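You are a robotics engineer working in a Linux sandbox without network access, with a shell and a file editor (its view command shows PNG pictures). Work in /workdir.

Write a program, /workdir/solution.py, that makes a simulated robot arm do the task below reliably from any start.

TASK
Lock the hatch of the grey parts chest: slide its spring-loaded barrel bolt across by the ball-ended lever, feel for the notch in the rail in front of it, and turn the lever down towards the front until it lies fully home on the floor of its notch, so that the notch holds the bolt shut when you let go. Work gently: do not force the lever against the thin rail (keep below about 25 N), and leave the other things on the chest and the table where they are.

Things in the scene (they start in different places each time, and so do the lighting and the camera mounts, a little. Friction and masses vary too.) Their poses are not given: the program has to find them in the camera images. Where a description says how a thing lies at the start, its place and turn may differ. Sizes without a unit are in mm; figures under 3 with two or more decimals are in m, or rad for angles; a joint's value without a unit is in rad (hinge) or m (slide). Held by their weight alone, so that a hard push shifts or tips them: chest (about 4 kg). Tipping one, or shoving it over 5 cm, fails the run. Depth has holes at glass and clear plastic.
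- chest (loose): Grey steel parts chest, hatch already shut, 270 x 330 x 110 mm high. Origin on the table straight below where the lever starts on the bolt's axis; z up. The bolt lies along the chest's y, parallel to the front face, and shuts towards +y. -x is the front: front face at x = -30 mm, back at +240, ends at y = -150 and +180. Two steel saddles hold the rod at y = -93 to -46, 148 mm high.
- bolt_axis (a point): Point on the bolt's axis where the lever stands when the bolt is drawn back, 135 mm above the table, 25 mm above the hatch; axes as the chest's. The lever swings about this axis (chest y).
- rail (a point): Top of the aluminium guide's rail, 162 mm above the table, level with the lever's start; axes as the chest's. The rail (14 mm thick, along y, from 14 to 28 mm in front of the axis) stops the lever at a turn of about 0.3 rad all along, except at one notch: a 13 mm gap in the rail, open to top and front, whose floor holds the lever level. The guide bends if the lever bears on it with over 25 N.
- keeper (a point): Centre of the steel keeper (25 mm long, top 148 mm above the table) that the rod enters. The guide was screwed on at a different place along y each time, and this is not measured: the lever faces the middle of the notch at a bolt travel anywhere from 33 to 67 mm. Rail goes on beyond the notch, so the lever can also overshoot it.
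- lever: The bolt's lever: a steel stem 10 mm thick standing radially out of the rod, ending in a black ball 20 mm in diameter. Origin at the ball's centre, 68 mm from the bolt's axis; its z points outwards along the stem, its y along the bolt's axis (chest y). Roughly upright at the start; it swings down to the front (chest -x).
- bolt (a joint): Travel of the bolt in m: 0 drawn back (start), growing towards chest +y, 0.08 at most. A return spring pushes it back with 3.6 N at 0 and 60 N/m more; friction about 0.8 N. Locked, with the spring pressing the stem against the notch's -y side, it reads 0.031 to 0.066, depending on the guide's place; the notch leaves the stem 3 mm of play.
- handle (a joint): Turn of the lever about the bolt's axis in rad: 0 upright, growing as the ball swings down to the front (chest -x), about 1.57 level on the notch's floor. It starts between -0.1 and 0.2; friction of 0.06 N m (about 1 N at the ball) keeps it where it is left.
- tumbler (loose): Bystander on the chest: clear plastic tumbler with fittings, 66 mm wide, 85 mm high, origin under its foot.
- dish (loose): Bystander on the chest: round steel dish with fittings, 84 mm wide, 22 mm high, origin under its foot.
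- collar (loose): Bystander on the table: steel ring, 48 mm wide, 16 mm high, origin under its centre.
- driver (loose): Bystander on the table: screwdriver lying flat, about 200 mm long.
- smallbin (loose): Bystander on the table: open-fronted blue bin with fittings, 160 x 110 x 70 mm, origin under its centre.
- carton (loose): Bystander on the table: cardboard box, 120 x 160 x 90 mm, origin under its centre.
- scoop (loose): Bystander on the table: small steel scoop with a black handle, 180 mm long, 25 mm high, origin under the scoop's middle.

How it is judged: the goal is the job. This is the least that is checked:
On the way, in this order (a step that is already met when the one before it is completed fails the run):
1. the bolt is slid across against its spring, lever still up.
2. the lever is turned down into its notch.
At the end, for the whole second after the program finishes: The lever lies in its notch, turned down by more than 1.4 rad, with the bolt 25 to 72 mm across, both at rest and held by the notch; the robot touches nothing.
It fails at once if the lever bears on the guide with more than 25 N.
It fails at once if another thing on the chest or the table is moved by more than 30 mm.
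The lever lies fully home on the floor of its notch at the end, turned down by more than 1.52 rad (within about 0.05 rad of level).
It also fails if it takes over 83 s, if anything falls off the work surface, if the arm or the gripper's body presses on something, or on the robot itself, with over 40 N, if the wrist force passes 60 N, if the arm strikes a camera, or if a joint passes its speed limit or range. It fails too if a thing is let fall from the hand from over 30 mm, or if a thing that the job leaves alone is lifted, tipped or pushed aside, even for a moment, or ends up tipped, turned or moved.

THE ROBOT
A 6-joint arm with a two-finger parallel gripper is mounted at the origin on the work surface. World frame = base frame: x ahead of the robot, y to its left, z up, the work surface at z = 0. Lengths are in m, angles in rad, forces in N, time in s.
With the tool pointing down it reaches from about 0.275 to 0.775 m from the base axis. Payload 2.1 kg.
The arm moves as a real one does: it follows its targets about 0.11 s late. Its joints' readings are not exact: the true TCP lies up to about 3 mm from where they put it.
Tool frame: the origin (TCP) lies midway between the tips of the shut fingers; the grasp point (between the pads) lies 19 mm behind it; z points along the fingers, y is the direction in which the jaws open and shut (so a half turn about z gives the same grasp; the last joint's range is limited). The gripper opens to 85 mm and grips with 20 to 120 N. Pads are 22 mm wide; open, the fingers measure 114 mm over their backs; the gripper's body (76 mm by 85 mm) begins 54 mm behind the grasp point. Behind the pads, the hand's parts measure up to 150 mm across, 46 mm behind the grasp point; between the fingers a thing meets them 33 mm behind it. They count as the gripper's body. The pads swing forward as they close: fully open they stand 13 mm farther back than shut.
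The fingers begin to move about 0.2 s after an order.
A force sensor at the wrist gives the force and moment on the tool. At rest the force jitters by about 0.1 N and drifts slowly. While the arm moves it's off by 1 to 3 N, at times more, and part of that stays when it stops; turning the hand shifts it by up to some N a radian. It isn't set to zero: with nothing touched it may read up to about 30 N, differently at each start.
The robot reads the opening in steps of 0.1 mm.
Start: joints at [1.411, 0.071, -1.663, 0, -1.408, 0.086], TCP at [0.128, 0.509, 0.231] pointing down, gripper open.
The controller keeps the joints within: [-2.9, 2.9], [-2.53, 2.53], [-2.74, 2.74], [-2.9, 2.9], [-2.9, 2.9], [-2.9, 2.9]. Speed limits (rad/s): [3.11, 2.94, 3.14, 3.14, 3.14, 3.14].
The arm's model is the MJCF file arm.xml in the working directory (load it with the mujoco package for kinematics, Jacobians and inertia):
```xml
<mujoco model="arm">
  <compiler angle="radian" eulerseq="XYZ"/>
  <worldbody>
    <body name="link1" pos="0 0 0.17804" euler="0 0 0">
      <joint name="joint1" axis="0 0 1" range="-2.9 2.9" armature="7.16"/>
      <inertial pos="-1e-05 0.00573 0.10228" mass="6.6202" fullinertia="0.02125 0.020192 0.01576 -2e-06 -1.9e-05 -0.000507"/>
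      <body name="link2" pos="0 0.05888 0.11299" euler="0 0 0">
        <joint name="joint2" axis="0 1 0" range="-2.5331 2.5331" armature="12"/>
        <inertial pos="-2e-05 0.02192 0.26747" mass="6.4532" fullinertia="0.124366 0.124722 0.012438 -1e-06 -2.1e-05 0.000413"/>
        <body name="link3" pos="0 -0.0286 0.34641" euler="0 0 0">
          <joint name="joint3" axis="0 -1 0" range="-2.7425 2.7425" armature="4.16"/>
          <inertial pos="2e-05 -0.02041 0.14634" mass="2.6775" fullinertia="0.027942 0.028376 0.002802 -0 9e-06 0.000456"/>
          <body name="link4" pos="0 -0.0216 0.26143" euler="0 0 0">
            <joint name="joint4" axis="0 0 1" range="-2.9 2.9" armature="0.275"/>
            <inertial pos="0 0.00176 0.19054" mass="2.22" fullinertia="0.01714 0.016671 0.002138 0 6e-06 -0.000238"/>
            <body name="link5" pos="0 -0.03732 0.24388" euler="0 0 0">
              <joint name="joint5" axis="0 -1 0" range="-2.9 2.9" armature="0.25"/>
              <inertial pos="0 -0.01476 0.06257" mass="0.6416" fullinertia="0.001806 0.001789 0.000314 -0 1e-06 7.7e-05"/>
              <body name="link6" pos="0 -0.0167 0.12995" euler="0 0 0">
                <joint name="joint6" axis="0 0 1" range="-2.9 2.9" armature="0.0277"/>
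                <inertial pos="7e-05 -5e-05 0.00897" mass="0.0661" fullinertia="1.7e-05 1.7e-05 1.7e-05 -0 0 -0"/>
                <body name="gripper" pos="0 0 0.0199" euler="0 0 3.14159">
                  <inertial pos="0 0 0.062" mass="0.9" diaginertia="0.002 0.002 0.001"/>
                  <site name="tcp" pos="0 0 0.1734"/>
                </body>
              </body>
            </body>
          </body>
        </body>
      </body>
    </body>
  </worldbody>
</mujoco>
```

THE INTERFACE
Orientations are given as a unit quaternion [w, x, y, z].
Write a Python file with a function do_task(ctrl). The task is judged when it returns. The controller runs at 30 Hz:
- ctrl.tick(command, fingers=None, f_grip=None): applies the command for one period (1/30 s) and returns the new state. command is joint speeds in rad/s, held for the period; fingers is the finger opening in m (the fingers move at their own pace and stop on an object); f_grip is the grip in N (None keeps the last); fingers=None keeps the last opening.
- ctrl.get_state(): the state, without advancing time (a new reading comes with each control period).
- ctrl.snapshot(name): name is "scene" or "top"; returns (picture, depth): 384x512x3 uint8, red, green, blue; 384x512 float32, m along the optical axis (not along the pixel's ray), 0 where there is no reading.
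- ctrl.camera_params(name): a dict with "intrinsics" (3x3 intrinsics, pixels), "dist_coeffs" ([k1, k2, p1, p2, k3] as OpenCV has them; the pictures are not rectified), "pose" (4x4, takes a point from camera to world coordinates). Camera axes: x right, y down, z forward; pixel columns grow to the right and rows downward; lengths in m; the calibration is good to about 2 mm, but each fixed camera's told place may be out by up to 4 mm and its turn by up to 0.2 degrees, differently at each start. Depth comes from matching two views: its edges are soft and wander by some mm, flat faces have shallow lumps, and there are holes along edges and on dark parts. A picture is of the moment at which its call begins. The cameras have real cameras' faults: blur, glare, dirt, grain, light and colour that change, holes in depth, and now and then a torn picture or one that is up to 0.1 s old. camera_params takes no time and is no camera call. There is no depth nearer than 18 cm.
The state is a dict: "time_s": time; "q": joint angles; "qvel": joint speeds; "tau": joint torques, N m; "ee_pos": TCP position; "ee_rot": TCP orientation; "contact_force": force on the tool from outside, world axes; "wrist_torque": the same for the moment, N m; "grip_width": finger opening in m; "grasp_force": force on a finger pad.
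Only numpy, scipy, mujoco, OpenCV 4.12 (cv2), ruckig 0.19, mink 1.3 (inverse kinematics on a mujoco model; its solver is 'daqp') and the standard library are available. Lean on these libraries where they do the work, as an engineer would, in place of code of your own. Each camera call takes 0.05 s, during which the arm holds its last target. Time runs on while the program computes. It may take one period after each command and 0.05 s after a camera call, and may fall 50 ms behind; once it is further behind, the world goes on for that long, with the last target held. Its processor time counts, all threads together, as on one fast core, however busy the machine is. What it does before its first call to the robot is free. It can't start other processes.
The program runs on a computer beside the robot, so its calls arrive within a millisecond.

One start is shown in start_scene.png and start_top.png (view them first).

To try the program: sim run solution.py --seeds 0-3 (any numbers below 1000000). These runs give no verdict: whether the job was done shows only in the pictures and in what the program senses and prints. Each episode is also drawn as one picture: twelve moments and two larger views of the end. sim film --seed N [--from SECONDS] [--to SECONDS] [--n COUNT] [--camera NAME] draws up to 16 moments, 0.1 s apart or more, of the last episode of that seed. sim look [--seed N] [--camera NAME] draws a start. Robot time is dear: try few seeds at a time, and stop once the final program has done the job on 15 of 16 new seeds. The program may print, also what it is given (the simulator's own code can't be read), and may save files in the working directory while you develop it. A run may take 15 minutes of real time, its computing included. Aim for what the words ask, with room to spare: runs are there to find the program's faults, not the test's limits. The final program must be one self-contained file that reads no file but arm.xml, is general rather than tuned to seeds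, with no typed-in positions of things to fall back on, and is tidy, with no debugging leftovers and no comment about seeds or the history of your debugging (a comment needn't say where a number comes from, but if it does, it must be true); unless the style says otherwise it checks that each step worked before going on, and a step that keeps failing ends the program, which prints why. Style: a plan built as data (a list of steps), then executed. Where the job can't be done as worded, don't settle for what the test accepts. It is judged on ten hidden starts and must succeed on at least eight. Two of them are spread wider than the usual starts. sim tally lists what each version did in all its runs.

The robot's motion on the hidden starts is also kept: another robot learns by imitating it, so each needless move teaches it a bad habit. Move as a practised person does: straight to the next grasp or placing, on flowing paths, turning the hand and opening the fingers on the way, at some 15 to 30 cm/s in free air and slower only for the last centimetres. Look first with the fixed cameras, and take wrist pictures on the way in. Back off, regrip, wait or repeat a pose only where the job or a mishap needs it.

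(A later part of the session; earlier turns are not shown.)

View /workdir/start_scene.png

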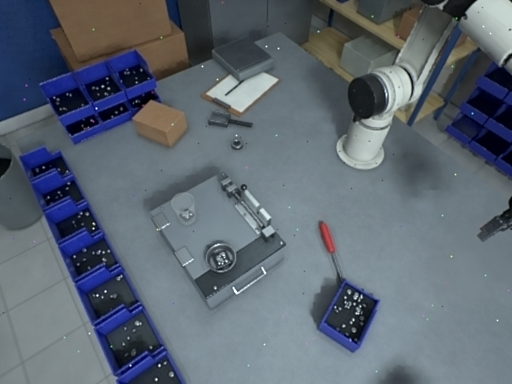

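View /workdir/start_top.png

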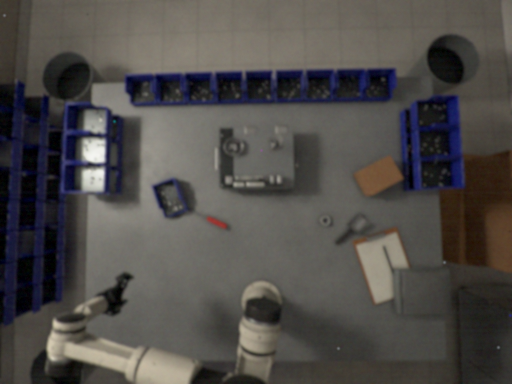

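```bash
cd /workdir; cat > dev/exp1.py <<'E'
import numpy as np, mink, mujoco, pickle, ruckig
DT=1/30
def rot_z(a):
    c,s=np.cos(a),np.sin(a);return np.array([[c,-s,0],[s,c,0],[0,0,1.]])
from scipy.spatial.transform import Rotation as Rot
def do_task(ctrl):
    m=mujoco.MjModel.from_xml_path('arm.xml');cfg=mink.Configuration(m)
    task=mink.FrameTask('tcp','site',1.,.3)
    st=ctrl.get_state();cfg.update(st['q']);log=[];S={'st':st,'ph':''}
    def go(p,R,fingers=None):
        task.set_target(mink.SE3.from_rotation_and_translation(mink.SO3.from_matrix(R),p))
        v=mink.solve_ik(cfg,[task],DT,'daqp',1e-8);cfg.integrate_inplace(v,DT)
        S['st']=ctrl.tick(v,fingers,20.);log.append(dict(S['st'],cmd=p.copy(),qc=cfg.q.copy(),ph=S['ph']))
    # experiment only: pose from the offline fit of this start
    o=np.array([.6412,-.0975,0]);yaw=.036;th=.09;notch=.0473
    C=rot_z(yaw);R=C@np.diag([1,-1,-1.])
    def at(s,t,r=.068): return o+C@[-r*np.sin(t),s,.135+r*np.cos(t)-.018]
    p0=st['ee_pos'];R0=cfg.get_transform_frame_to_world('tcp','site').rotation().as_matrix()
    rv=Rot.from_matrix(R@R0.T).as_rotvec();p3=at(.003,th);mj=lambda u:(lambda u:u**3*(10-15*u+6*u*u))(np.clip(u,0,1))
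    try:
        S['ph']='fly'
        for k in range(1,141):
            t=k*DT;a=mj(t/3.8)
            go(p0+(p3+[0,0,.06]-p0)*a-np.array([0,0,.06])*mj((t-3.3)/1.3),Rot.from_rotvec(rv*a).as_matrix()@R0,.05)
        S['ph']='rest'
        for k in range(12): go(p3,R)
        F0=np.mean([l['contact_force'] for l in log[-4:]],0)
        def F(t):
            f=(S['st']['contact_force']-F0)@C
            return f@[np.cos(t),0,np.sin(t)],f[1],f@[-np.sin(t),0,np.cos(t)]
        S['ph']='close'
        for k in range(30): go(p3,R,0.)
        s=.003;r=.068
        S['ph']='slide'
        for k in range(1,31): s=.003+.025*mj(k/30);go(at(s,th),R)
        for k in range(8): go(at(s,th),R)
        S['ph']='lean'
        while F(th)[0]<4.5 and th<.5:
            th+=.006/.068*DT;r+=np.clip(F(th)[2]*.0005,-.004,.004)*DT;go(at(s,th,r),R)
        S['ph']='hold'
        for k in range(15): go(at(s,th,r),R)
        S['ph']='feel'
        while s<notch+.002 and F(th)[0]<9:
            s+=.008*DT;go(at(s,th,r),R)
        S['ph']='turn'
        while th<1.75 and F(th)[0]<6:
            th+=(.008 if th<.5 or th>1.4 else .03)/.068*DT;r+=np.clip(F(th)[2]*.0007,-.006,.006)*DT;go(at(s,th,r),R)
        S['ph']='hold2'
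        for k in range(15): go(at(s,th,r),R)
        S['ph']='seat'
        for k in range(40):
            if F(th)[1]>0: break
            s-=.004*DT;go(at(s,th,r),R)
        S['ph']='open'
        for k in range(20): go(at(s,th,r),R,.05)
        for k in range(30): go(at(s,th,r)+[0,0,.08*mj(k/29)],R)
    finally:
        pickle.dump(dict(log=log,o=o,C=C,F0=F0),open('data/exp1.pkl','wb'))
E
sim run dev/exp1.py --seeds 2
cat > dev/p1.py <<'E'
import pickle,numpy as np
d=pickle.load(open('data/exp1.pkl','rb'));C=d['C'];o=d['o']
L=d['log'];M0=L[150]['wrist_torque']
for i,l in enumerate(L):
    if i%(8 if l['ph']=='fly' else 3): continue
    c=(l['cmd']-o)@C-[0,0,.117];p=(l['ee_pos']-o)@C-[0,0,.117];f=(l['contact_force']-d['F0'])@C;t=np.arctan2(-p[0],p[2])
    M=(l['wrist_torque']-M0)@C
    print(f"{l['time_s']:5.2f} {l['ph']:5} cmd s{c[1]*1e3:6.1f} t{np.arctan2(-c[0],c[2]):6.3f} r{np.hypot(c[0],c[2])*1e3:5.1f} | s{p[1]*1e3:6.1f} t{t:6.3f} r{np.hypot(p[0],p[2])*1e3:5.1f} | Ft{f@[np.cos(t),0,np.sin(t)]:6.2f} Fy{f[1]:6.2f} Fr{f@[-np.sin(t),0,np.cos(t)]:6.2f} | M {M[0]:6.3f} {M[1]:6.3f} {M[2]:6.3f} | w{l['grip_width']*1e3:5.1f} g{l['grasp_force']:5.1f}")
E
python3 dev/p1.py
```

```text
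seed 2: ran (23.87 s)
  peaks (forces smoothed over 0.04 s; joint_speed as a share of its limit): {'wrist_N': 17.73, 'joint_speed': 0.29}
seed 2 drawn, picture: /workdir/pics/film_5_2.png
1 run
 0.03 fly   cmd s 624.6 t 1.342 r503.9 | s 624.6 t 1.342 r503.9 | Ft -0.20 Fy  0.09 Fr -0.16 | M -0.092  0.165 -0.042 | w 85.3 g  0.0
 0.30 fly   cmd s 621.9 t 1.341 r501.9 | s 624.3 t 1.342 r503.5 | Ft -0.34 Fy  0.30 Fr -0.05 | M -0.076  0.175 -0.036 | w 73.2 g  0.0
 0.57 fly   cmd s 608.4 t 1.336 r491.6 | s 614.9 t 1.338 r496.7 | Ft -0.14 Fy  0.93 Fr -0.21 | M -0.065  0.201 -0.047 | w 50.0 g  0.0
 0.83 fly   cmd s 578.7 t 1.323 r469.4 | s 591.5 t 1.328 r478.9 | Ft -0.00 Fy -0.01 Fr -0.04 | M -0.055  0.180 -0.049 | w 50.0 g  0.0
 1.10 fly   cmd s 531.7 t 1.300 r434.2 | s 551.3 t 1.309 r448.4 | Ft  0.30 Fy  0.13 Fr -0.07 | M -0.037  0.176 -0.041 | w 50.0 g  0.0
 1.37 fly   cmd s 469.0 t 1.263 r387.7 | s 494.3 t 1.277 r406.1 | Ft -2.07 Fy -0.39 Fr -0.09 | M -0.032  0.169 -0.036 | w 50.0 g  0.0
 1.63 fly   cmd s 394.5 t 1.205 r333.4 | s 423.8 t 1.227 r354.3 | Ft -0.86 Fy -0.04 Fr -0.90 | M -0.020  0.144 -0.041 | w 50.0 g  0.0
 1.90 fly   cmd s 313.8 t 1.118 r276.3 | s 344.3 t 1.153 r298.1 | Ft  1.26 Fy -0.53 Fr  1.39 | M -0.012  0.119 -0.030 | w 50.0 g  0.0
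 2.17 fly   cmd s 233.1 t 0.987 r222.4 | s 262.6 t 1.040 r242.9 | Ft -0.32 Fy  0.94 Fr  0.40 | M  0.006  0.081 -0.033 | w 50.0 g  0.0
 2.43 fly   cmd s 158.6 t 0.798 r178.0 | s 184.9 t 0.876 r194.5 | Ft -0.37 Fy  0.12 Fr  0.78 | M  0.004  0.067 -0.038 | w 50.0 g  0.0
 2.70 fly   cmd s  95.9 t 0.559 r148.2 | s 117.1 t 0.654 r158.6 | Ft -0.78 Fy -0.44 Fr -0.26 | M -0.006  0.021 -0.016 | w 50.0 g  0.0
 2.97 fly   cmd s  48.9 t 0.319 r133.5 | s  63.8 t 0.410 r138.3 | Ft  0.48 Fy -0.74 Fr  0.31 | M  0.007  0.003 -0.017 | w 50.0 g  0.0
 3.23 fly   cmd s  19.3 t 0.147 r128.7 | s  27.5 t 0.208 r130.3 | Ft  0.22 Fy -1.61 Fr -0.62 | M -0.001 -0.003 -0.017 | w 50.0 g  0.0
 3.50 fly   cmd s   5.7 t 0.065 r126.2 | s   8.8 t 0.089 r128.2 | Ft -0.05 Fy -0.10 Fr  0.19 | M -0.009 -0.008 -0.009 | w 50.0 g  0.0
 3.77 fly   cmd s   3.0 t 0.054 r112.9 | s   3.5 t 0.051 r120.3 | Ft -0.46 Fy  0.35 Fr  0.26 | M  0.001 -0.014 -0.007 | w 50.0 g  0.0
 4.03 fly   cmd s   3.0 t 0.067 r 90.8 | s   3.2 t 0.061 r 99.8 | Ft  0.85 Fy -0.41 Fr -0.59 | M  0.024  0.005  0.008 | w 50.0 g  0.0
 4.30 fly   cmd s   3.0 t 0.084 r 73.0 | s   3.1 t 0.079 r 78.6 | Ft  0.35 Fy  0.13 Fr -0.34 | M  0.012  0.014 -0.010 | w 50.0 g  0.0
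 4.57 fly   cmd s   3.0 t 0.090 r 68.0 | s   3.0 t 0.089 r 69.0 | Ft  0.19 Fy  0.16 Fr -0.15 | M -0.005 -0.000  0.013 | w 50.0 g  0.0
 4.73 rest  cmd s   3.0 t 0.090 r 68.0 | s   3.0 t 0.088 r 68.4 | Ft  0.12 Fy  0.01 Fr  0.17 | M  0.007 -0.004 -0.020 | w 50.0 g  0.0
 4.83 rest  cmd s   3.0 t 0.090 r 68.0 | s   3.0 t 0.087 r 68.4 | Ft  0.16 Fy  0.05 Fr  0.07 | M -0.006  0.006 -0.007 | w 50.0 g  0.0
 4.93 rest  cmd s   3.0 t 0.090 r 68.0 | s   3.0 t 0.088 r 68.4 | Ft  0.08 Fy -0.04 Fr  0.06 | M  0.009  0.010  0.006 | w 50.0 g  0.0
 5.03 rest  cmd s   3.0 t 0.090 r 68.0 | s   3.0 t 0.088 r 68.3 | Ft -0.08 Fy  0.04 Fr -0.05 | M  0.000  0.000  0.000 | w 50.0 g  0.0
 5.13 close cmd s   3.0 t 0.090 r 68.0 | s   3.0 t 0.088 r 68.3 | Ft  0.06 Fy -0.02 Fr  0.01 | M  0.013  0.006 -0.004 | w 50.0 g  0.0
 5.23 close cmd s   3.0 t 0.090 r 68.0 | s   3.0 t 0.088 r 68.3 | Ft  0.08 Fy  0.03 Fr  0.04 | M  0.011 -0.006 -0.007 | w 50.0 g  0.0
 5.33 close cmd s   3.0 t 0.090 r 68.0 | s   3.0 t 0.089 r 68.3 | Ft  0.08 Fy -0.03 Fr -0.07 | M  0.011  0.008 -0.022 | w 41.7 g  0.0
 5.43 close cmd s   3.0 t 0.090 r 68.0 | s   2.1 t 0.089 r 68.5 | Ft  0.37 Fy -5.11 Fr  3.74 | M -0.938  0.009  0.002 | w 26.8 g  2.4
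 5.53 close cmd s   3.0 t 0.090 r 68.0 | s   1.6 t 0.089 r 68.5 | Ft  0.29 Fy -3.31 Fr  6.71 | M -0.645  0.070  0.008 | w 18.3 g 19.3
 5.63 close cmd s   3.0 t 0.090 r 68.0 | s   1.6 t 0.089 r 68.5 | Ft  0.35 Fy -3.31 Fr  6.92 | M -0.616  0.064  0.007 | w 18.3 g 19.3
 5.73 close cmd s   3.0 t 0.090 r 68.0 | s   1.6 t 0.089 r 68.5 | Ft  0.41 Fy -3.26 Fr  6.91 | M -0.636  0.073  0.014 | w 18.3 g 19.3
 5.83 close cmd s   3.0 t 0.090 r 68.0 | s   1.6 t 0.089 r 68.5 | Ft  0.42 Fy -3.30 Fr  6.94 | M -0.627  0.071  0.021 | w 18.3 g 19.3
 5.93 close cmd s   3.0 t 0.090 r 68.0 | s   1.6 t 0.089 r 68.5 | Ft  0.41 Fy -3.28 Fr  6.92 | M -0.616  0.066  0.003 | w 18.3 g 19.3
 6.03 close cmd s   3.0 t 0.090 r 68.0 | s   1.6 t 0.089 r 68.5 | Ft  0.39 Fy -3.21 Fr  6.93 | M -0.635  0.064  0.009 | w 18.3 g 19.3
 6.13 slide cmd s   3.1 t 0.090 r 68.0 | s   1.6 t 0.089 r 68.5 | Ft  0.43 Fy -3.27 Fr  6.87 | M -0.632  0.079  0.002 | w 18.3 g 19.3
 6.23 slide cmd s   3.9 t 0.090 r 68.0 | s   1.6 t 0.089 r 68.5 | Ft  0.42 Fy -3.33 Fr  6.87 | M -0.620  0.061  0.015 | w 18.3 g 19.3
 6.33 slide cmd s   6.0 t 0.090 r 68.0 | s   1.9 t 0.089 r 68.5 | Ft -0.74 Fy -4.90 Fr  7.20 | M -0.915  0.275  0.035 | w 18.3 g 19.4
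 6.43 slide cmd s   9.5 t 0.090 r 68.0 | s   3.6 t 0.089 r 68.5 | Ft  0.01 Fy -5.34 Fr  7.55 | M -0.938  0.165  0.040 | w 18.3 g 19.4
 6.53 slide cmd s  13.9 t 0.090 r 68.0 | s   7.0 t 0.089 r 68.5 | Ft  0.49 Fy -6.02 Fr  7.27 | M -1.011  0.179  0.036 | w 18.3 g 19.4
 6.63 slide cmd s  18.6 t 0.090 r 68.0 | s  11.3 t 0.089 r 68.5 | Ft -0.69 Fy -6.25 Fr  7.05 | M -1.045  0.168  0.028 | w 18.3 g 19.4
 6.73 slide cmd s  22.8 t 0.090 r 68.0 | s  15.9 t 0.088 r 68.5 | Ft  0.48 Fy -5.92 Fr  6.49 | M -1.084  0.176  0.014 | w 18.3 g 19.4
 6.83 slide cmd s  25.8 t 0.090 r 68.0 | s  20.1 t 0.088 r 68.5 | Ft  0.28 Fy -6.25 Fr  6.99 | M -1.116  0.165  0.018 | w 18.3 g 19.4
 6.93 slide cmd s  27.5 t 0.090 r 68.0 | s  23.2 t 0.088 r 68.5 | Ft -0.07 Fy -6.22 Fr  7.03 | M -1.121  0.166  0.017 | w 18.3 g 19.4
 7.03 slide cmd s  28.0 t 0.090 r 68.0 | s  25.0 t 0.088 r 68.5 | Ft -0.27 Fy -6.14 Fr  6.77 | M -1.117  0.163  0.019 | w 18.3 g 19.4
 7.13 slide cmd s  28.0 t 0.090 r 68.0 | s  25.5 t 0.088 r 68.5 | Ft -0.22 Fy -6.39 Fr  6.97 | M -1.122  0.164  0.006 | w 18.3 g 19.4
 7.23 slide cmd s  28.0 t 0.090 r 68.0 | s  25.5 t 0.088 r 68.5 | Ft -0.29 Fy -6.44 Fr  7.09 | M -1.114  0.170  0.023 | w 18.3 g 19.4
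 7.33 slide cmd s  28.0 t 0.090 r 68.0 | s  25.5 t 0.088 r 68.5 | Ft -0.29 Fy -6.33 Fr  6.99 | M -1.114  0.175  0.023 | w 18.3 g 19.4
 7.43 lean  cmd s  28.0 t 0.099 r 68.4 | s  25.5 t 0.088 r 68.5 | Ft  0.66 Fy -6.48 Fr  6.69 | M -1.118 -0.002  0.027 | w 18.3 g 19.4
 7.53 lean  cmd s  28.0 t 0.108 r 68.6 | s  25.6 t 0.096 r 68.5 | Ft  0.88 Fy -6.45 Fr  4.29 | M -1.105 -0.071  0.024 | w 18.3 g 19.4
 7.63 lean  cmd s  28.0 t 0.116 r 68.8 | s  25.6 t 0.106 r 68.6 | Ft  0.94 Fy -6.44 Fr  2.45 | M -1.114 -0.114  0.025 | w 18.3 g 19.4
 7.73 lean  cmd s  28.0 t 0.125 r 68.9 | s  25.7 t 0.116 r 68.6 | Ft  0.93 Fy -6.42 Fr  1.33 | M -1.106 -0.156  0.029 | w 18.3 g 19.5
 7.83 lean  cmd s  28.0 t 0.134 r 69.0 | s  25.7 t 0.125 r 68.6 | Ft  0.98 Fy -6.64 Fr  0.89 | M -1.120 -0.175  0.018 | w 18.3 g 19.5
 7.93 lean  cmd s  28.0 t 0.143 r 69.0 | s  25.8 t 0.134 r 68.6 | Ft  1.05 Fy -6.45 Fr  0.55 | M -1.101 -0.206  0.031 | w 18.3 g 19.5
 8.03 lean  cmd s  28.0 t 0.152 r 69.1 | s  25.8 t 0.143 r 68.6 | Ft  1.29 Fy -6.28 Fr  0.44 | M -1.092 -0.255  0.014 | w 18.3 g 19.5
 8.13 lean  cmd s  28.0 t 0.161 r 69.1 | s  25.9 t 0.152 r 68.6 | Ft  1.42 Fy -6.27 Fr  0.21 | M -1.104 -0.263  0.019 | w 18.3 g 19.5
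 8.23 lean  cmd s  28.0 t 0.169 r 69.1 | s  25.9 t 0.161 r 68.6 | Ft  1.46 Fy -6.27 Fr -0.05 | M -1.107 -0.298  0.015 | w 18.3 g 19.5
 8.33 lean  cmd s  28.0 t 0.178 r 69.1 | s  25.9 t 0.170 r 68.6 | Ft  1.52 Fy -6.30 Fr -0.23 | M -1.093 -0.306  0.013 | w 18.3 g 19.5
 8.43 lean  cmd s  28.0 t 0.187 r 69.1 | s  26.0 t 0.178 r 68.6 | Ft  1.73 Fy -6.41 Fr -0.34 | M -1.104 -0.320  0.013 | w 18.3 g 19.5
 8.53 lean  cmd s  28.0 t 0.196 r 69.0 | s  26.0 t 0.187 r 68.6 | Ft  1.91 Fy -6.23 Fr -0.24 | M -1.102 -0.340  0.016 | w 18.3 g 19.5
 8.63 lean  cmd s  28.0 t 0.205 r 69.0 | s  26.1 t 0.195 r 68.5 | Ft  1.83 Fy -6.48 Fr -0.39 | M -1.092 -0.364  0.019 | w 18.3 g 19.5
 8.73 lean  cmd s  28.0 t 0.214 r 69.0 | s  26.1 t 0.204 r 68.5 | Ft  2.03 Fy -6.46 Fr -0.64 | M -1.089 -0.356  0.012 | w 18.3 g 19.5
 8.83 lean  cmd s  28.0 t 0.222 r 69.0 | s  26.2 t 0.212 r 68.6 | Ft  1.84 Fy -6.60 Fr  0.05 | M -1.100 -0.354  0.027 | w 18.3 g 19.5
 8.93 lean  cmd s  28.0 t 0.231 r 69.0 | s  26.2 t 0.221 r 68.5 | Ft  1.91 Fy -6.29 Fr -0.09 | M -1.074 -0.351  0.008 | w 18.3 g 19.5
 9.03 lean  cmd s  28.0 t 0.240 r 69.0 | s  26.3 t 0.230 r 68.6 | Ft  1.72 Fy -6.31 Fr -0.12 | M -1.074 -0.344  0.023 | w 18.3 g 19.5
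 9.13 lean  cmd s  28.0 t 0.249 r 69.0 | s  26.3 t 0.238 r 68.5 | Ft  1.80 Fy -6.46 Fr -0.07 | M -1.059 -0.321  0.014 | w 18.3 g 19.5
 9.23 lean  cmd s  28.0 t 0.258 r 69.0 | s  26.3 t 0.247 r 68.6 | Ft  1.86 Fy -6.01 Fr  0.17 | M -1.016 -0.317  0.033 | w 18.3 g 19.5
 9.33 lean  cmd s  28.0 t 0.266 r 69.0 | s  26.3 t 0.256 r 68.6 | Ft  1.93 Fy -6.22 Fr  0.02 | M -1.034 -0.345  0.027 | w 18.3 g 19.5
 9.43 lean  cmd s  28.0 t 0.275 r 69.0 | s  26.3 t 0.265 r 68.6 | Ft  2.05 Fy -5.91 Fr  0.22 | M -1.034 -0.327 -0.009 | w 18.3 g 19.5
 9.53 lean  cmd s  28.0 t 0.284 r 69.0 | s  26.3 t 0.274 r 68.6 | Ft  1.82 Fy -6.29 Fr  0.10 | M -1.027 -0.333  0.020 | w 18.3 g 19.5
 9.63 lean  cmd s  28.0 t 0.293 r 69.0 | s  26.3 t 0.283 r 68.6 | Ft  1.76 Fy -6.33 Fr  0.02 | M -1.021 -0.349  0.038 | w 18.3 g 19.5
 9.73 lean  cmd s  28.0 t 0.302 r 69.0 | s  26.3 t 0.292 r 68.6 | Ft  1.72 Fy -6.30 Fr  0.21 | M -1.038 -0.305  0.015 | w 18.3 g 19.5
 9.83 lean  cmd s  28.0 t 0.311 r 69.0 | s  26.3 t 0.301 r 68.6 | Ft  1.83 Fy -6.15 Fr  0.01 | M -1.031 -0.340  0.031 | w 18.3 g 19.5
 9.93 lean  cmd s  28.0 t 0.319 r 69.0 | s  26.3 t 0.309 r 68.6 | Ft  1.62 Fy -6.35 Fr  0.17 | M -1.026 -0.292 -0.001 | w 18.3 g 19.6
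10.03 lean  cmd s  28.0 t 0.328 r 69.0 | s  26.3 t 0.318 r 68.6 | Ft  1.75 Fy -5.91 Fr  0.32 | M -1.012 -0.325  0.006 | w 18.3 g 19.5
10.13 lean  cmd s  28.0 t 0.337 r 69.0 | s  26.3 t 0.326 r 68.6 | Ft  2.31 Fy -6.23 Fr -0.21 | M -0.998 -0.438  0.039 | w 18.3 g 19.5
10.23 lean  cmd s  28.0 t 0.346 r 69.0 | s  26.3 t 0.333 r 68.6 | Ft  2.62 Fy -6.22 Fr  0.03 | M -1.016 -0.492  0.015 | w 18.3 g 19.5
10.33 lean  cmd s  28.0 t 0.355 r 69.0 | s  26.3 t 0.339 r 68.6 | Ft  3.68 Fy -6.09 Fr -0.41 | M -1.013 -0.654 -0.015 | w 18.3 g 19.6
10.43 lean  cmd s  28.0 t 0.364 r 69.0 | s  26.3 t 0.345 r 68.6 | Ft  4.69 Fy -6.09 Fr -0.39 | M -1.003 -0.837 -0.029 | w 18.3 g 19.6
10.53 hold  cmd s  28.0 t 0.364 r 69.0 | s  26.3 t 0.350 r 68.7 | Ft  4.95 Fy -6.16 Fr -1.08 | M -1.050 -0.908  0.062 | w 18.3 g 19.6
10.63 hold  cmd s  28.0 t 0.364 r 69.0 | s  26.3 t 0.351 r 68.7 | Ft  4.95 Fy -6.26 Fr -1.03 | M -1.053 -0.928  0.059 | w 18.3 g 19.6
10.73 hold  cmd s  28.0 t 0.364 r 69.0 | s  26.3 t 0.351 r 68.7 | Ft  5.05 Fy -6.18 Fr -0.93 | M -1.060 -0.934  0.043 | w 18.3 g 19.6
10.83 hold  cmd s  28.0 t 0.364 r 69.0 | s  26.3 t 0.351 r 68.7 | Ft  5.05 Fy -6.24 Fr -0.93 | M -1.040 -0.922  0.062 | w 18.3 g 19.6
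10.93 hold  cmd s  28.0 t 0.364 r 69.0 | s  26.3 t 0.351 r 68.7 | Ft  5.03 Fy -6.23 Fr -0.95 | M -1.053 -0.918  0.055 | w 18.3 g 19.6
11.03 feel  cmd s  28.8 t 0.364 r 69.0 | s  26.3 t 0.351 r 68.7 | Ft  5.26 Fy -6.31 Fr -0.54 | M -1.054 -0.918  0.069 | w 18.3 g 19.6
11.13 feel  cmd s  29.6 t 0.364 r 69.0 | s  26.4 t 0.352 r 68.7 | Ft  5.25 Fy -8.02 Fr -0.91 | M -1.385 -0.964  0.087 | w 18.3 g 19.6
11.23 feel  cmd s  30.4 t 0.364 r 69.0 | s  26.6 t 0.352 r 68.7 | Ft  5.26 Fy-10.31 Fr -1.52 | M -1.775 -1.011  0.102 | w 18.3 g 19.8
11.33 feel  cmd s  31.2 t 0.364 r 69.0 | s  26.9 t 0.352 r 68.7 | Ft  5.08 Fy-11.77 Fr -1.89 | M -1.998 -1.040  0.096 | w 18.3 g 19.8
11.43 feel  cmd s  32.0 t 0.364 r 69.0 | s  27.5 t 0.352 r 68.7 | Ft  5.46 Fy-11.77 Fr -1.80 | M -2.047 -1.037  0.104 | w 18.3 g 19.8
11.53 feel  cmd s  32.8 t 0.364 r 69.0 | s  28.3 t 0.352 r 68.7 | Ft  5.33 Fy-12.19 Fr -1.98 | M -2.068 -1.048  0.098 | w 18.3 g 19.8
11.63 feel  cmd s  33.6 t 0.364 r 69.0 | s  29.1 t 0.352 r 68.7 | Ft  5.15 Fy-12.06 Fr -2.06 | M -2.074 -1.051  0.092 | w 18.3 g 19.8
11.73 feel  cmd s  34.4 t 0.364 r 69.0 | s  29.9 t 0.352 r 68.7 | Ft  5.35 Fy-12.10 Fr -1.92 | M -2.071 -1.038  0.115 | w 18.3 g 19.8
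11.83 feel  cmd s  35.2 t 0.364 r 69.0 | s  30.7 t 0.352 r 68.7 | Ft  5.48 Fy-12.46 Fr -1.80 | M -2.105 -1.048  0.108 | w 18.3 g 19.8
11.93 feel  cmd s  36.0 t 0.364 r 69.0 | s  31.5 t 0.352 r 68.7 | Ft  5.57 Fy-12.34 Fr -1.72 | M -2.100 -1.054  0.101 | w 18.3 g 19.8
12.03 feel  cmd s  36.8 t 0.364 r 69.0 | s  32.3 t 0.352 r 68.7 | Ft  5.45 Fy-12.51 Fr -1.88 | M -2.098 -1.041  0.104 | w 18.3 g 19.8
12.13 feel  cmd s  37.6 t 0.364 r 69.0 | s  33.1 t 0.352 r 68.7 | Ft  5.42 Fy-12.49 Fr -2.22 | M -2.119 -1.050  0.096 | w 18.3 g 19.8
12.23 feel  cmd s  38.4 t 0.364 r 69.0 | s  33.8 t 0.352 r 68.7 | Ft  5.71 Fy-12.88 Fr -2.04 | M -2.160 -1.058  0.089 | w 18.3 g 19.9
12.33 feel  cmd s  39.2 t 0.364 r 69.0 | s  34.6 t 0.352 r 68.7 | Ft  5.52 Fy-12.71 Fr -2.01 | M -2.163 -1.045  0.096 | w 18.3 g 19.9
12.43 feel  cmd s  40.0 t 0.364 r 69.0 | s  35.4 t 0.352 r 68.7 | Ft  5.24 Fy-12.11 Fr -1.86 | M -2.050 -1.017  0.101 | w 18.3 g 19.8
12.53 feel  cmd s  40.8 t 0.364 r 69.0 | s  36.3 t 0.353 r 68.7 | Ft  4.52 Fy-10.89 Fr -1.63 | M -1.787 -0.879  0.096 | w 18.3 g 19.8
12.63 feel  cmd s  41.6 t 0.364 r 69.0 | s  37.4 t 0.354 r 68.6 | Ft  2.94 Fy -8.57 Fr -0.11 | M -1.362 -0.549  0.082 | w 18.3 g 19.7
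12.73 feel  cmd s  42.4 t 0.364 r 69.0 | s  38.4 t 0.355 r 68.6 | Ft  2.45 Fy -7.63 Fr  0.54 | M -1.236 -0.379  0.071 | w 18.3 g 19.7
12.83 feel  cmd s  43.2 t 0.364 r 69.0 | s  39.3 t 0.357 r 68.6 | Ft  1.90 Fy -7.08 Fr  0.80 | M -1.217 -0.310  0.059 | w 18.3 g 19.7
12.93 feel  cmd s  44.0 t 0.364 r 69.0 | s  40.1 t 0.357 r 68.6 | Ft  1.55 Fy -7.44 Fr  0.83 | M -1.215 -0.286  0.048 | w 18.3 g 19.7
13.03 feel  cmd s  44.8 t 0.364 r 69.0 | s  40.9 t 0.358 r 68.6 | Ft  1.60 Fy -7.37 Fr  0.67 | M -1.234 -0.280  0.056 | w 18.3 g 19.7
13.13 feel  cmd s  45.6 t 0.364 r 69.0 | s  41.7 t 0.358 r 68.6 | Ft  1.65 Fy -7.38 Fr  0.67 | M -1.250 -0.281  0.062 | w 18.3 g 19.7
13.23 feel  cmd s  46.4 t 0.364 r 69.0 | s  42.5 t 0.359 r 68.6 | Ft  1.64 Fy -7.44 Fr  0.56 | M -1.247 -0.306  0.040 | w 18.3 g 19.7
13.33 feel  cmd s  47.2 t 0.364 r 69.0 | s  43.3 t 0.359 r 68.6 | Ft  1.56 Fy -7.45 Fr  0.45 | M -1.276 -0.295  0.058 | w 18.3 g 19.7
13.43 feel  cmd s  48.0 t 0.364 r 69.0 | s  44.1 t 0.360 r 68.6 | Ft -0.24 Fy -7.49 Fr  1.14 | M -1.245  0.021 -0.004 | w 18.3 g 19.7
13.53 feel  cmd s  48.8 t 0.364 r 69.0 | s  44.9 t 0.361 r 68.6 | Ft  0.76 Fy -7.47 Fr  1.00 | M -1.262 -0.143 -0.004 | w 18.3 g 19.7
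13.63 turn  cmd s  49.3 t 0.367 r 69.0 | s  45.7 t 0.361 r 68.6 | Ft  1.27 Fy -7.79 Fr  0.82 | M -1.277 -0.208  0.000 | w 18.3 g 19.7
13.73 turn  cmd s  49.3 t 0.379 r 69.0 | s  46.2 t 0.367 r 68.7 | Ft  1.65 Fy -7.55 Fr -0.06 | M -1.264 -0.328 -0.023 | w 18.3 g 19.7
13.83 turn  cmd s  49.3 t 0.391 r 69.0 | s  46.3 t 0.379 r 68.7 | Ft  1.80 Fy -7.70 Fr -0.12 | M -1.277 -0.334  0.017 | w 18.3 g 19.7
13.93 turn  cmd s  49.3 t 0.403 r 69.0 | s  46.4 t 0.391 r 68.7 | Ft  1.84 Fy -7.56 Fr -0.04 | M -1.262 -0.314  0.036 | w 18.3 g 19.7
14.03 turn  cmd s  49.3 t 0.415 r 69.0 | s  46.4 t 0.402 r 68.7 | Ft  1.72 Fy -7.71 Fr -0.14 | M -1.272 -0.327  0.028 | w 18.3 g 19.7
14.13 turn  cmd s  49.3 t 0.426 r 69.0 | s  46.4 t 0.414 r 68.7 | Ft  1.89 Fy -7.48 Fr  0.28 | M -1.275 -0.279  0.022 | w 18.3 g 19.7
14.23 turn  cmd s  49.3 t 0.438 r 69.0 | s  46.4 t 0.425 r 68.7 | Ft  1.90 Fy -7.68 Fr  0.17 | M -1.318 -0.328  0.021 | w 18.3 g 19.7
14.33 turn  cmd s  49.3 t 0.450 r 69.0 | s  46.5 t 0.437 r 68.8 | Ft  2.19 Fy -7.79 Fr  0.04 | M -1.386 -0.346  0.002 | w 18.3 g 19.7
14.43 turn  cmd s  49.3 t 0.462 r 69.0 | s  46.5 t 0.447 r 68.8 | Ft  2.49 Fy -8.79 Fr  0.08 | M -1.481 -0.422 -0.021 | w 18.3 g 19.7
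14.53 turn  cmd s  49.3 t 0.473 r 69.0 | s  46.5 t 0.457 r 68.8 | Ft  2.70 Fy -9.20 Fr  0.04 | M -1.589 -0.486  0.029 | w 18.3 g 19.8
14.63 turn  cmd s  49.3 t 0.485 r 69.1 | s  46.5 t 0.468 r 68.8 | Ft  3.23 Fy -9.61 Fr  0.63 | M -1.700 -0.495  0.029 | w 18.3 g 19.9
14.73 turn  cmd s  49.3 t 0.497 r 69.1 | s  46.5 t 0.477 r 68.8 | Ft  3.79 Fy-10.46 Fr  0.24 | M -1.816 -0.604  0.036 | w 18.3 g 19.9
14.83 turn  cmd s  49.3 t 0.530 r 69.1 | s  46.5 t 0.488 r 68.8 | Ft  3.79 Fy-11.35 Fr  1.27 | M -1.972 -0.527  0.017 | w 18.3 g 20.0
14.93 turn  cmd s  49.3 t 0.574 r 69.2 | s  46.3 t 0.521 r 68.9 | Ft  3.78 Fy-12.75 Fr  1.73 | M -2.207 -0.529  0.026 | w 18.3 g 20.2
15.03 turn  cmd s  49.3 t 0.618 r 69.3 | s  46.1 t 0.564 r 69.0 | Ft  3.54 Fy-13.66 Fr  0.88 | M -2.296 -0.534 -0.004 | w 18.3 g 20.2
15.13 turn  cmd s  49.3 t 0.663 r 69.3 | s  46.0 t 0.609 r 69.1 | Ft  4.00 Fy-13.54 Fr  1.15 | M -2.356 -0.548  0.005 | w 18.3 g 20.3
15.23 turn  cmd s  49.3 t 0.707 r 69.4 | s  46.0 t 0.653 r 69.2 | Ft  3.77 Fy-13.77 Fr  1.62 | M -2.403 -0.408  0.005 | w 18.3 g 20.4
15.33 turn  cmd s  49.3 t 0.751 r 69.5 | s  46.0 t 0.697 r 69.3 | Ft  3.98 Fy-13.48 Fr  2.26 | M -2.389 -0.374  0.017 | w 18.3 g 20.4
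15.43 turn  cmd s  49.3 t 0.795 r 69.6 | s  45.9 t 0.741 r 69.4 | Ft  4.22 Fy-14.12 Fr  2.12 | M -2.424 -0.337 -0.031 | w 18.3 g 20.5
15.53 turn  cmd s  49.3 t 0.839 r 69.8 | s  45.9 t 0.785 r 69.6 | Ft  3.52 Fy-14.30 Fr  1.78 | M -2.462 -0.311 -0.015 | w 18.3 g 20.6
15.63 turn  cmd s  49.3 t 0.883 r 69.9 | s  45.9 t 0.830 r 69.7 | Ft  4.09 Fy-14.27 Fr  2.35 | M -2.467 -0.262 -0.011 | w 18.3 g 20.7
15.73 turn  cmd s  49.3 t 0.927 r 70.0 | s  45.9 t 0.874 r 69.8 | Ft  4.30 Fy-14.16 Fr  2.08 | M -2.458 -0.226 -0.015 | w 18.3 g 20.7
15.83 turn  cmd s  49.3 t 0.971 r 70.1 | s  45.9 t 0.919 r 70.0 | Ft  3.71 Fy-13.88 Fr  2.17 | M -2.393 -0.161 -0.047 | w 18.3 g 20.8
15.93 turn  cmd s  49.3 t 1.015 r 70.3 | s  45.9 t 0.964 r 70.1 | Ft  3.91 Fy-13.97 Fr  1.91 | M -2.442 -0.119 -0.032 | w 18.3 g 20.8
16.03 turn  cmd s  49.3 t 1.060 r 70.4 | s  46.0 t 1.009 r 70.2 | Ft  3.77 Fy-14.64 Fr  2.28 | M -2.433 -0.070 -0.036 | w 18.3 g 20.9
16.13 turn  cmd s  49.3 t 1.104 r 70.5 | s  46.0 t 1.054 r 70.4 | Ft  3.01 Fy-14.23 Fr  2.16 | M -2.441 -0.062 -0.033 | w 18.3 g 21.0
16.23 turn  cmd s  49.3 t 1.148 r 70.7 | s  46.0 t 1.099 r 70.5 | Ft  3.65 Fy-14.59 Fr  1.44 | M -2.375 -0.047 -0.035 | w 18.3 g 21.0
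16.33 turn  cmd s  49.3 t 1.192 r 70.8 | s  46.0 t 1.144 r 70.7 | Ft  3.64 Fy-14.27 Fr  1.89 | M -2.431  0.023 -0.034 | w 18.3 g 21.1
16.43 turn  cmd s  49.3 t 1.236 r 70.9 | s  46.0 t 1.188 r 70.8 | Ft  3.12 Fy-14.32 Fr  2.05 | M -2.433  0.058 -0.036 | w 18.3 g 21.2
16.53 turn  cmd s  49.3 t 1.280 r 71.0 | s  46.0 t 1.233 r 70.9 | Ft  3.02 Fy-14.83 Fr  1.75 | M -2.434  0.031 -0.038 | w 18.3 g 21.3
16.63 turn  cmd s  49.3 t 1.324 r 71.1 | s  46.0 t 1.278 r 71.0 | Ft  2.87 Fy-13.89 Fr  1.93 | M -2.360  0.051 -0.021 | w 18.3 g 21.2
16.73 turn  cmd s  49.3 t 1.368 r 71.2 | s  46.0 t 1.320 r 71.2 | Ft  3.09 Fy-14.71 Fr  2.23 | M -2.400  0.097 -0.035 | w 18.3 g 21.3
16.83 turn  cmd s  49.3 t 1.413 r 71.4 | s  46.0 t 1.359 r 71.3 | Ft  3.03 Fy-14.67 Fr  1.30 | M -2.431  0.044 -0.061 | w 18.3 g 21.4
16.93 turn  cmd s  49.3 t 1.424 r 71.5 | s  46.0 t 1.393 r 71.4 | Ft  3.02 Fy-14.80 Fr  1.27 | M -2.390  0.015 -0.040 | w 18.3 g 21.4
17.03 turn  cmd s  49.3 t 1.436 r 71.5 | s  46.0 t 1.410 r 71.5 | Ft  2.45 Fy-14.45 Fr  0.57 | M -2.363  0.016 -0.013 | w 18.3 g 21.4
17.13 turn  cmd s  49.3 t 1.448 r 71.6 | s  46.0 t 1.422 r 71.5 | Ft  2.72 Fy-14.60 Fr  1.44 | M -2.438  0.084 -0.042 | w 18.3 g 21.5
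17.23 turn  cmd s  49.3 t 1.460 r 71.7 | s  46.0 t 1.434 r 71.5 | Ft  2.84 Fy-14.39 Fr  1.37 | M -2.438  0.089 -0.054 | w 18.3 g 21.5
17.33 turn  cmd s  49.3 t 1.471 r 71.8 | s  46.0 t 1.445 r 71.6 | Ft  2.81 Fy-14.26 Fr  1.04 | M -2.387  0.024 -0.039 | w 18.3 g 21.5
17.43 turn  cmd s  49.3 t 1.483 r 71.8 | s  46.0 t 1.457 r 71.6 | Ft  2.74 Fy-14.76 Fr  1.05 | M -2.466  0.018 -0.049 | w 18.3 g 21.5
17.53 turn  cmd s  49.3 t 1.495 r 71.9 | s  46.0 t 1.469 r 71.7 | Ft  2.71 Fy-14.48 Fr  0.52 | M -2.427 -0.006 -0.042 | w 18.3 g 21.6
17.63 turn  cmd s  49.3 t 1.507 r 71.9 | s  46.0 t 1.481 r 71.7 | Ft  2.95 Fy-14.72 Fr  0.94 | M -2.430  0.029 -0.028 | w 18.3 g 21.5
17.73 turn  cmd s  49.3 t 1.518 r 72.0 | s  46.0 t 1.493 r 71.8 | Ft  2.58 Fy-14.74 Fr  0.88 | M -2.431  0.038 -0.052 | w 18.3 g 21.6
17.83 turn  cmd s  49.3 t 1.530 r 72.0 | s  46.0 t 1.505 r 71.8 | Ft  2.97 Fy-14.52 Fr  0.98 | M -2.452  0.051 -0.044 | w 18.3 g 21.6
17.93 turn  cmd s  49.3 t 1.542 r 72.1 | s  46.1 t 1.516 r 71.9 | Ft  2.83 Fy-14.76 Fr  0.96 | M -2.422  0.053 -0.025 | w 18.3 g 21.6
18.03 turn  cmd s  49.3 t 1.554 r 72.2 | s  46.0 t 1.528 r 71.9 | Ft  3.08 Fy-14.82 Fr  0.96 | M -2.422  0.042 -0.037 | w 18.3 g 21.6
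18.13 turn  cmd s  49.3 t 1.565 r 72.2 | s  46.0 t 1.540 r 72.0 | Ft  2.71 Fy-14.47 Fr  0.55 | M -2.432  0.014 -0.037 | w 18.3 g 21.6
18.23 turn  cmd s  49.3 t 1.577 r 72.3 | s  46.0 t 1.552 r 72.0 | Ft  3.03 Fy-14.71 Fr  0.63 | M -2.450  0.060 -0.043 | w 18.3 g 21.7
18.33 turn  cmd s  49.3 t 1.589 r 72.3 | s  46.0 t 1.564 r 72.1 | Ft  2.84 Fy-14.52 Fr  0.48 | M -2.431  0.034 -0.031 | w 18.3 g 21.6
18.43 turn  cmd s  49.3 t 1.601 r 72.3 | s  46.0 t 1.576 r 72.1 | Ft  3.11 Fy-14.58 Fr  0.82 | M -2.480  0.081 -0.038 | w 18.3 g 21.7
18.53 turn  cmd s  49.3 t 1.613 r 72.4 | s  46.0 t 1.588 r 72.2 | Ft  2.69 Fy-14.31 Fr  1.00 | M -2.440  0.089 -0.038 | w 18.3 g 21.7
18.63 turn  cmd s  49.3 t 1.624 r 72.5 | s  46.0 t 1.600 r 72.2 | Ft  2.78 Fy-14.49 Fr  0.83 | M -2.449  0.097 -0.043 | w 18.3 g 21.7
18.73 turn  cmd s  49.3 t 1.636 r 72.5 | s  46.0 t 1.611 r 72.2 | Ft  2.90 Fy-14.61 Fr  0.80 | M -2.460  0.105 -0.037 | w 18.3 g 21.7
18.83 turn  cmd s  49.3 t 1.648 r 72.5 | s  46.0 t 1.623 r 72.3 | Ft  2.79 Fy-14.41 Fr  0.62 | M -2.401  0.093 -0.018 | w 18.3 g 21.7
18.93 turn  cmd s  49.3 t 1.660 r 72.6 | s  46.0 t 1.635 r 72.3 | Ft  3.04 Fy-14.58 Fr  0.94 | M -2.459  0.106 -0.033 | w 18.3 g 21.8
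19.03 turn  cmd s  49.3 t 1.671 r 72.6 | s  46.0 t 1.647 r 72.3 | Ft  2.70 Fy-14.62 Fr  1.00 | M -2.463  0.101 -0.040 | w 18.3 g 21.8
19.13 turn  cmd s  49.3 t 1.683 r 72.7 | s  46.0 t 1.659 r 72.4 | Ft  2.89 Fy-14.87 Fr  0.88 | M -2.470  0.115 -0.040 | w 18.3 g 21.8
19.23 turn  cmd s  49.3 t 1.695 r 72.8 | s  46.0 t 1.671 r 72.4 | Ft  2.85 Fy-14.69 Fr  0.74 | M -2.414  0.083 -0.017 | w 18.3 g 21.8
19.33 turn  cmd s  49.3 t 1.707 r 72.8 | s  46.0 t 1.682 r 72.5 | Ft  2.97 Fy-14.80 Fr  0.84 | M -2.474  0.110 -0.045 | w 18.3 g 21.8
19.43 turn  cmd s  49.3 t 1.718 r 72.9 | s  46.0 t 1.693 r 72.5 | Ft  4.29 Fy-14.30 Fr  1.17 | M -2.371  0.198 -0.003 | w 18.3 g 21.9
19.53 turn  cmd s  49.3 t 1.730 r 72.9 | s  46.0 t 1.702 r 72.5 | Ft  7.01 Fy-14.67 Fr  1.57 | M -2.465  0.351 -0.038 | w 18.3 g 22.0
19.63 hold2 cmd s  49.3 t 1.730 r 72.9 | s  46.0 t 1.709 r 72.6 | Ft  9.48 Fy-14.67 Fr  2.30 | M -2.449  0.514 -0.052 | w 18.3 g 22.1
19.73 hold2 cmd s  49.3 t 1.730 r 72.9 | s  46.0 t 1.710 r 72.6 | Ft  9.63 Fy-14.58 Fr  2.69 | M -2.463  0.560 -0.043 | w 18.3 g 22.1
19.83 hold2 cmd s  49.3 t 1.730 r 72.9 | s  46.0 t 1.710 r 72.6 | Ft  9.65 Fy-14.51 Fr  2.76 | M -2.447  0.576 -0.057 | w 18.3 g 22.1
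19.93 hold2 cmd s  49.3 t 1.730 r 72.9 | s  46.0 t 1.710 r 72.6 | Ft  9.62 Fy-14.59 Fr  2.73 | M -2.446  0.573 -0.047 | w 18.3 g 22.1
20.03 hold2 cmd s  49.3 t 1.730 r 72.9 | s  46.0 t 1.710 r 72.6 | Ft  9.76 Fy-14.54 Fr  2.72 | M -2.462  0.584 -0.055 | w 18.3 g 22.1
20.13 seat  cmd s  48.9 t 1.730 r 72.9 | s  46.0 t 1.710 r 72.6 | Ft  9.61 Fy-13.26 Fr  2.49 | M -2.268  0.549 -0.033 | w 18.3 g 22.0
20.23 seat  cmd s  48.5 t 1.730 r 72.9 | s  45.9 t 1.710 r 72.6 | Ft  9.41 Fy-10.33 Fr  2.24 | M -1.793  0.513 -0.018 | w 18.3 g 21.9
20.33 seat  cmd s  48.1 t 1.730 r 72.9 | s  45.8 t 1.712 r 72.5 | Ft  6.17 Fy -9.14 Fr  1.21 | M -1.532  0.272 -0.019 | w 18.3 g 21.8
20.43 seat  cmd s  47.7 t 1.730 r 72.9 | s  45.7 t 1.714 r 72.6 | Ft  8.51 Fy -7.16 Fr  0.51 | M -1.220  0.202 -0.009 | w 18.3 g 21.8
20.53 seat  cmd s  47.3 t 1.730 r 72.9 | s  45.7 t 1.715 r 72.6 | Ft  8.56 Fy -5.49 Fr  0.06 | M -0.955  0.135 -0.003 | w 18.3 g 21.7
20.63 seat  cmd s  46.9 t 1.730 r 72.9 | s  45.6 t 1.715 r 72.6 | Ft  9.00 Fy -3.73 Fr -0.33 | M -0.685  0.081 -0.008 | w 18.3 g 21.7
20.73 seat  cmd s  46.5 t 1.730 r 72.9 | s  45.6 t 1.717 r 72.6 | Ft  9.17 Fy -2.23 Fr -0.78 | M -0.409  0.000  0.011 | w 18.3 g 21.7
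20.83 seat  cmd s  46.1 t 1.730 r 72.9 | s  45.5 t 1.717 r 72.6 | Ft  9.46 Fy -0.64 Fr -0.69 | M -0.141  0.018  0.018 | w 18.3 g 21.7
20.93 open  cmd s  45.9 t 1.730 r 72.9 | s  45.5 t 1.718 r 72.6 | Ft  9.72 Fy  1.05 Fr -0.50 | M  0.141  0.091  0.013 | w 18.3 g 21.7
21.03 open  cmd s  45.9 t 1.730 r 72.9 | s  45.4 t 1.718 r 72.6 | Ft  9.87 Fy  1.76 Fr -0.27 | M  0.252  0.125  0.021 | w 18.3 g 21.7
21.13 open  cmd s  45.9 t 1.730 r 72.9 | s  45.4 t 1.720 r 72.7 | Ft -0.32 Fy -3.33 Fr  0.78 | M -0.528  0.107 -0.018 | w 21.8 g  1.7
21.23 open  cmd s  45.9 t 1.730 r 72.9 | s  45.5 t 1.728 r 73.0 | Ft -0.03 Fy  0.29 Fr  0.32 | M  0.009  0.002 -0.014 | w 36.5 g  0.0
21.33 open  cmd s  45.9 t 1.730 r 72.9 | s  45.6 t 1.731 r 73.1 | Ft  0.05 Fy  0.07 Fr  0.18 | M  0.010 -0.011 -0.013 | w 49.6 g  0.0
21.43 open  cmd s  45.9 t 1.730 r 72.9 | s  45.6 t 1.731 r 73.1 | Ft -0.18 Fy -0.02 Fr  0.14 | M  0.012  0.005 -0.003 | w 50.0 g  0.0
21.53 open  cmd s  45.9 t 1.730 r 72.9 | s  45.7 t 1.731 r 73.1 | Ft -0.15 Fy -0.01 Fr  0.12 | M  0.023  0.005 -0.016 | w 50.0 g  0.0
21.63 open  cmd s  45.9 t 1.730 r 72.9 | s  45.7 t 1.731 r 73.1 | Ft -0.14 Fy -0.02 Fr  0.18 | M  0.011  0.003 -0.020 | w 50.0 g  0.0
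21.73 open  cmd s  45.9 t 1.707 r 72.7 | s  45.8 t 1.731 r 73.1 | Ft -0.12 Fy  0.02 Fr  0.11 | M  0.012 -0.003 -0.015 | w 50.0 g  0.0
21.83 open  cmd s  45.9 t 1.626 r 72.1 | s  45.8 t 1.716 r 73.4 | Ft -0.90 Fy -0.67 Fr -0.13 | M  0.024  0.008 -0.015 | w 50.0 g  0.0
21.93 open  cmd s  45.9 t 1.479 r 72.3 | s  45.8 t 1.635 r 72.9 | Ft -0.80 Fy -0.57 Fr -0.12 | M  0.017 -0.005 -0.024 | w 50.0 g  0.0
22.03 open  cmd s  45.9 t 1.291 r 74.9 | s  45.8 t 1.480 r 72.6 | Ft -0.02 Fy -0.63 Fr -0.46 | M  0.013 -0.007 -0.026 | w 50.0 g  0.0
22.13 open  cmd s  45.9 t 1.106 r 80.6 | s  45.8 t 1.282 r 75.0 | Ft  0.63 Fy -0.56 Fr  0.45 | M  0.018 -0.003 -0.011 | w 50.0 g  0.0
22.23 open  cmd s  45.9 t 0.962 r 87.8 | s  45.8 t 1.094 r 80.6 | Ft -0.35 Fy -0.87 Fr -0.08 | M  0.034  0.009 -0.024 | w 50.0 g  0.0
22.33 open  cmd s  45.9 t 0.869 r 94.3 | s  45.7 t 0.951 r 87.8 | Ft  0.67 Fy -0.20 Fr  0.15 | M  0.030  0.014 -0.008 | w 50.0 g  0.0
22.43 open  cmd s  45.9 t 0.823 r 98.2 | s  45.7 t 0.862 r 94.2 | Ft -0.03 Fy -0.21 Fr  0.30 | M  0.009 -0.002 -0.009 | w 50.0 g  0.0
22.53 open  cmd s  45.9 t 0.811 r 99.3 | s  45.8 t 0.820 r 98.0 | Ft -0.01 Fy -0.32 Fr -0.05 | M  0.019  0.007 -0.003 | w 50.0 g  0.0
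```

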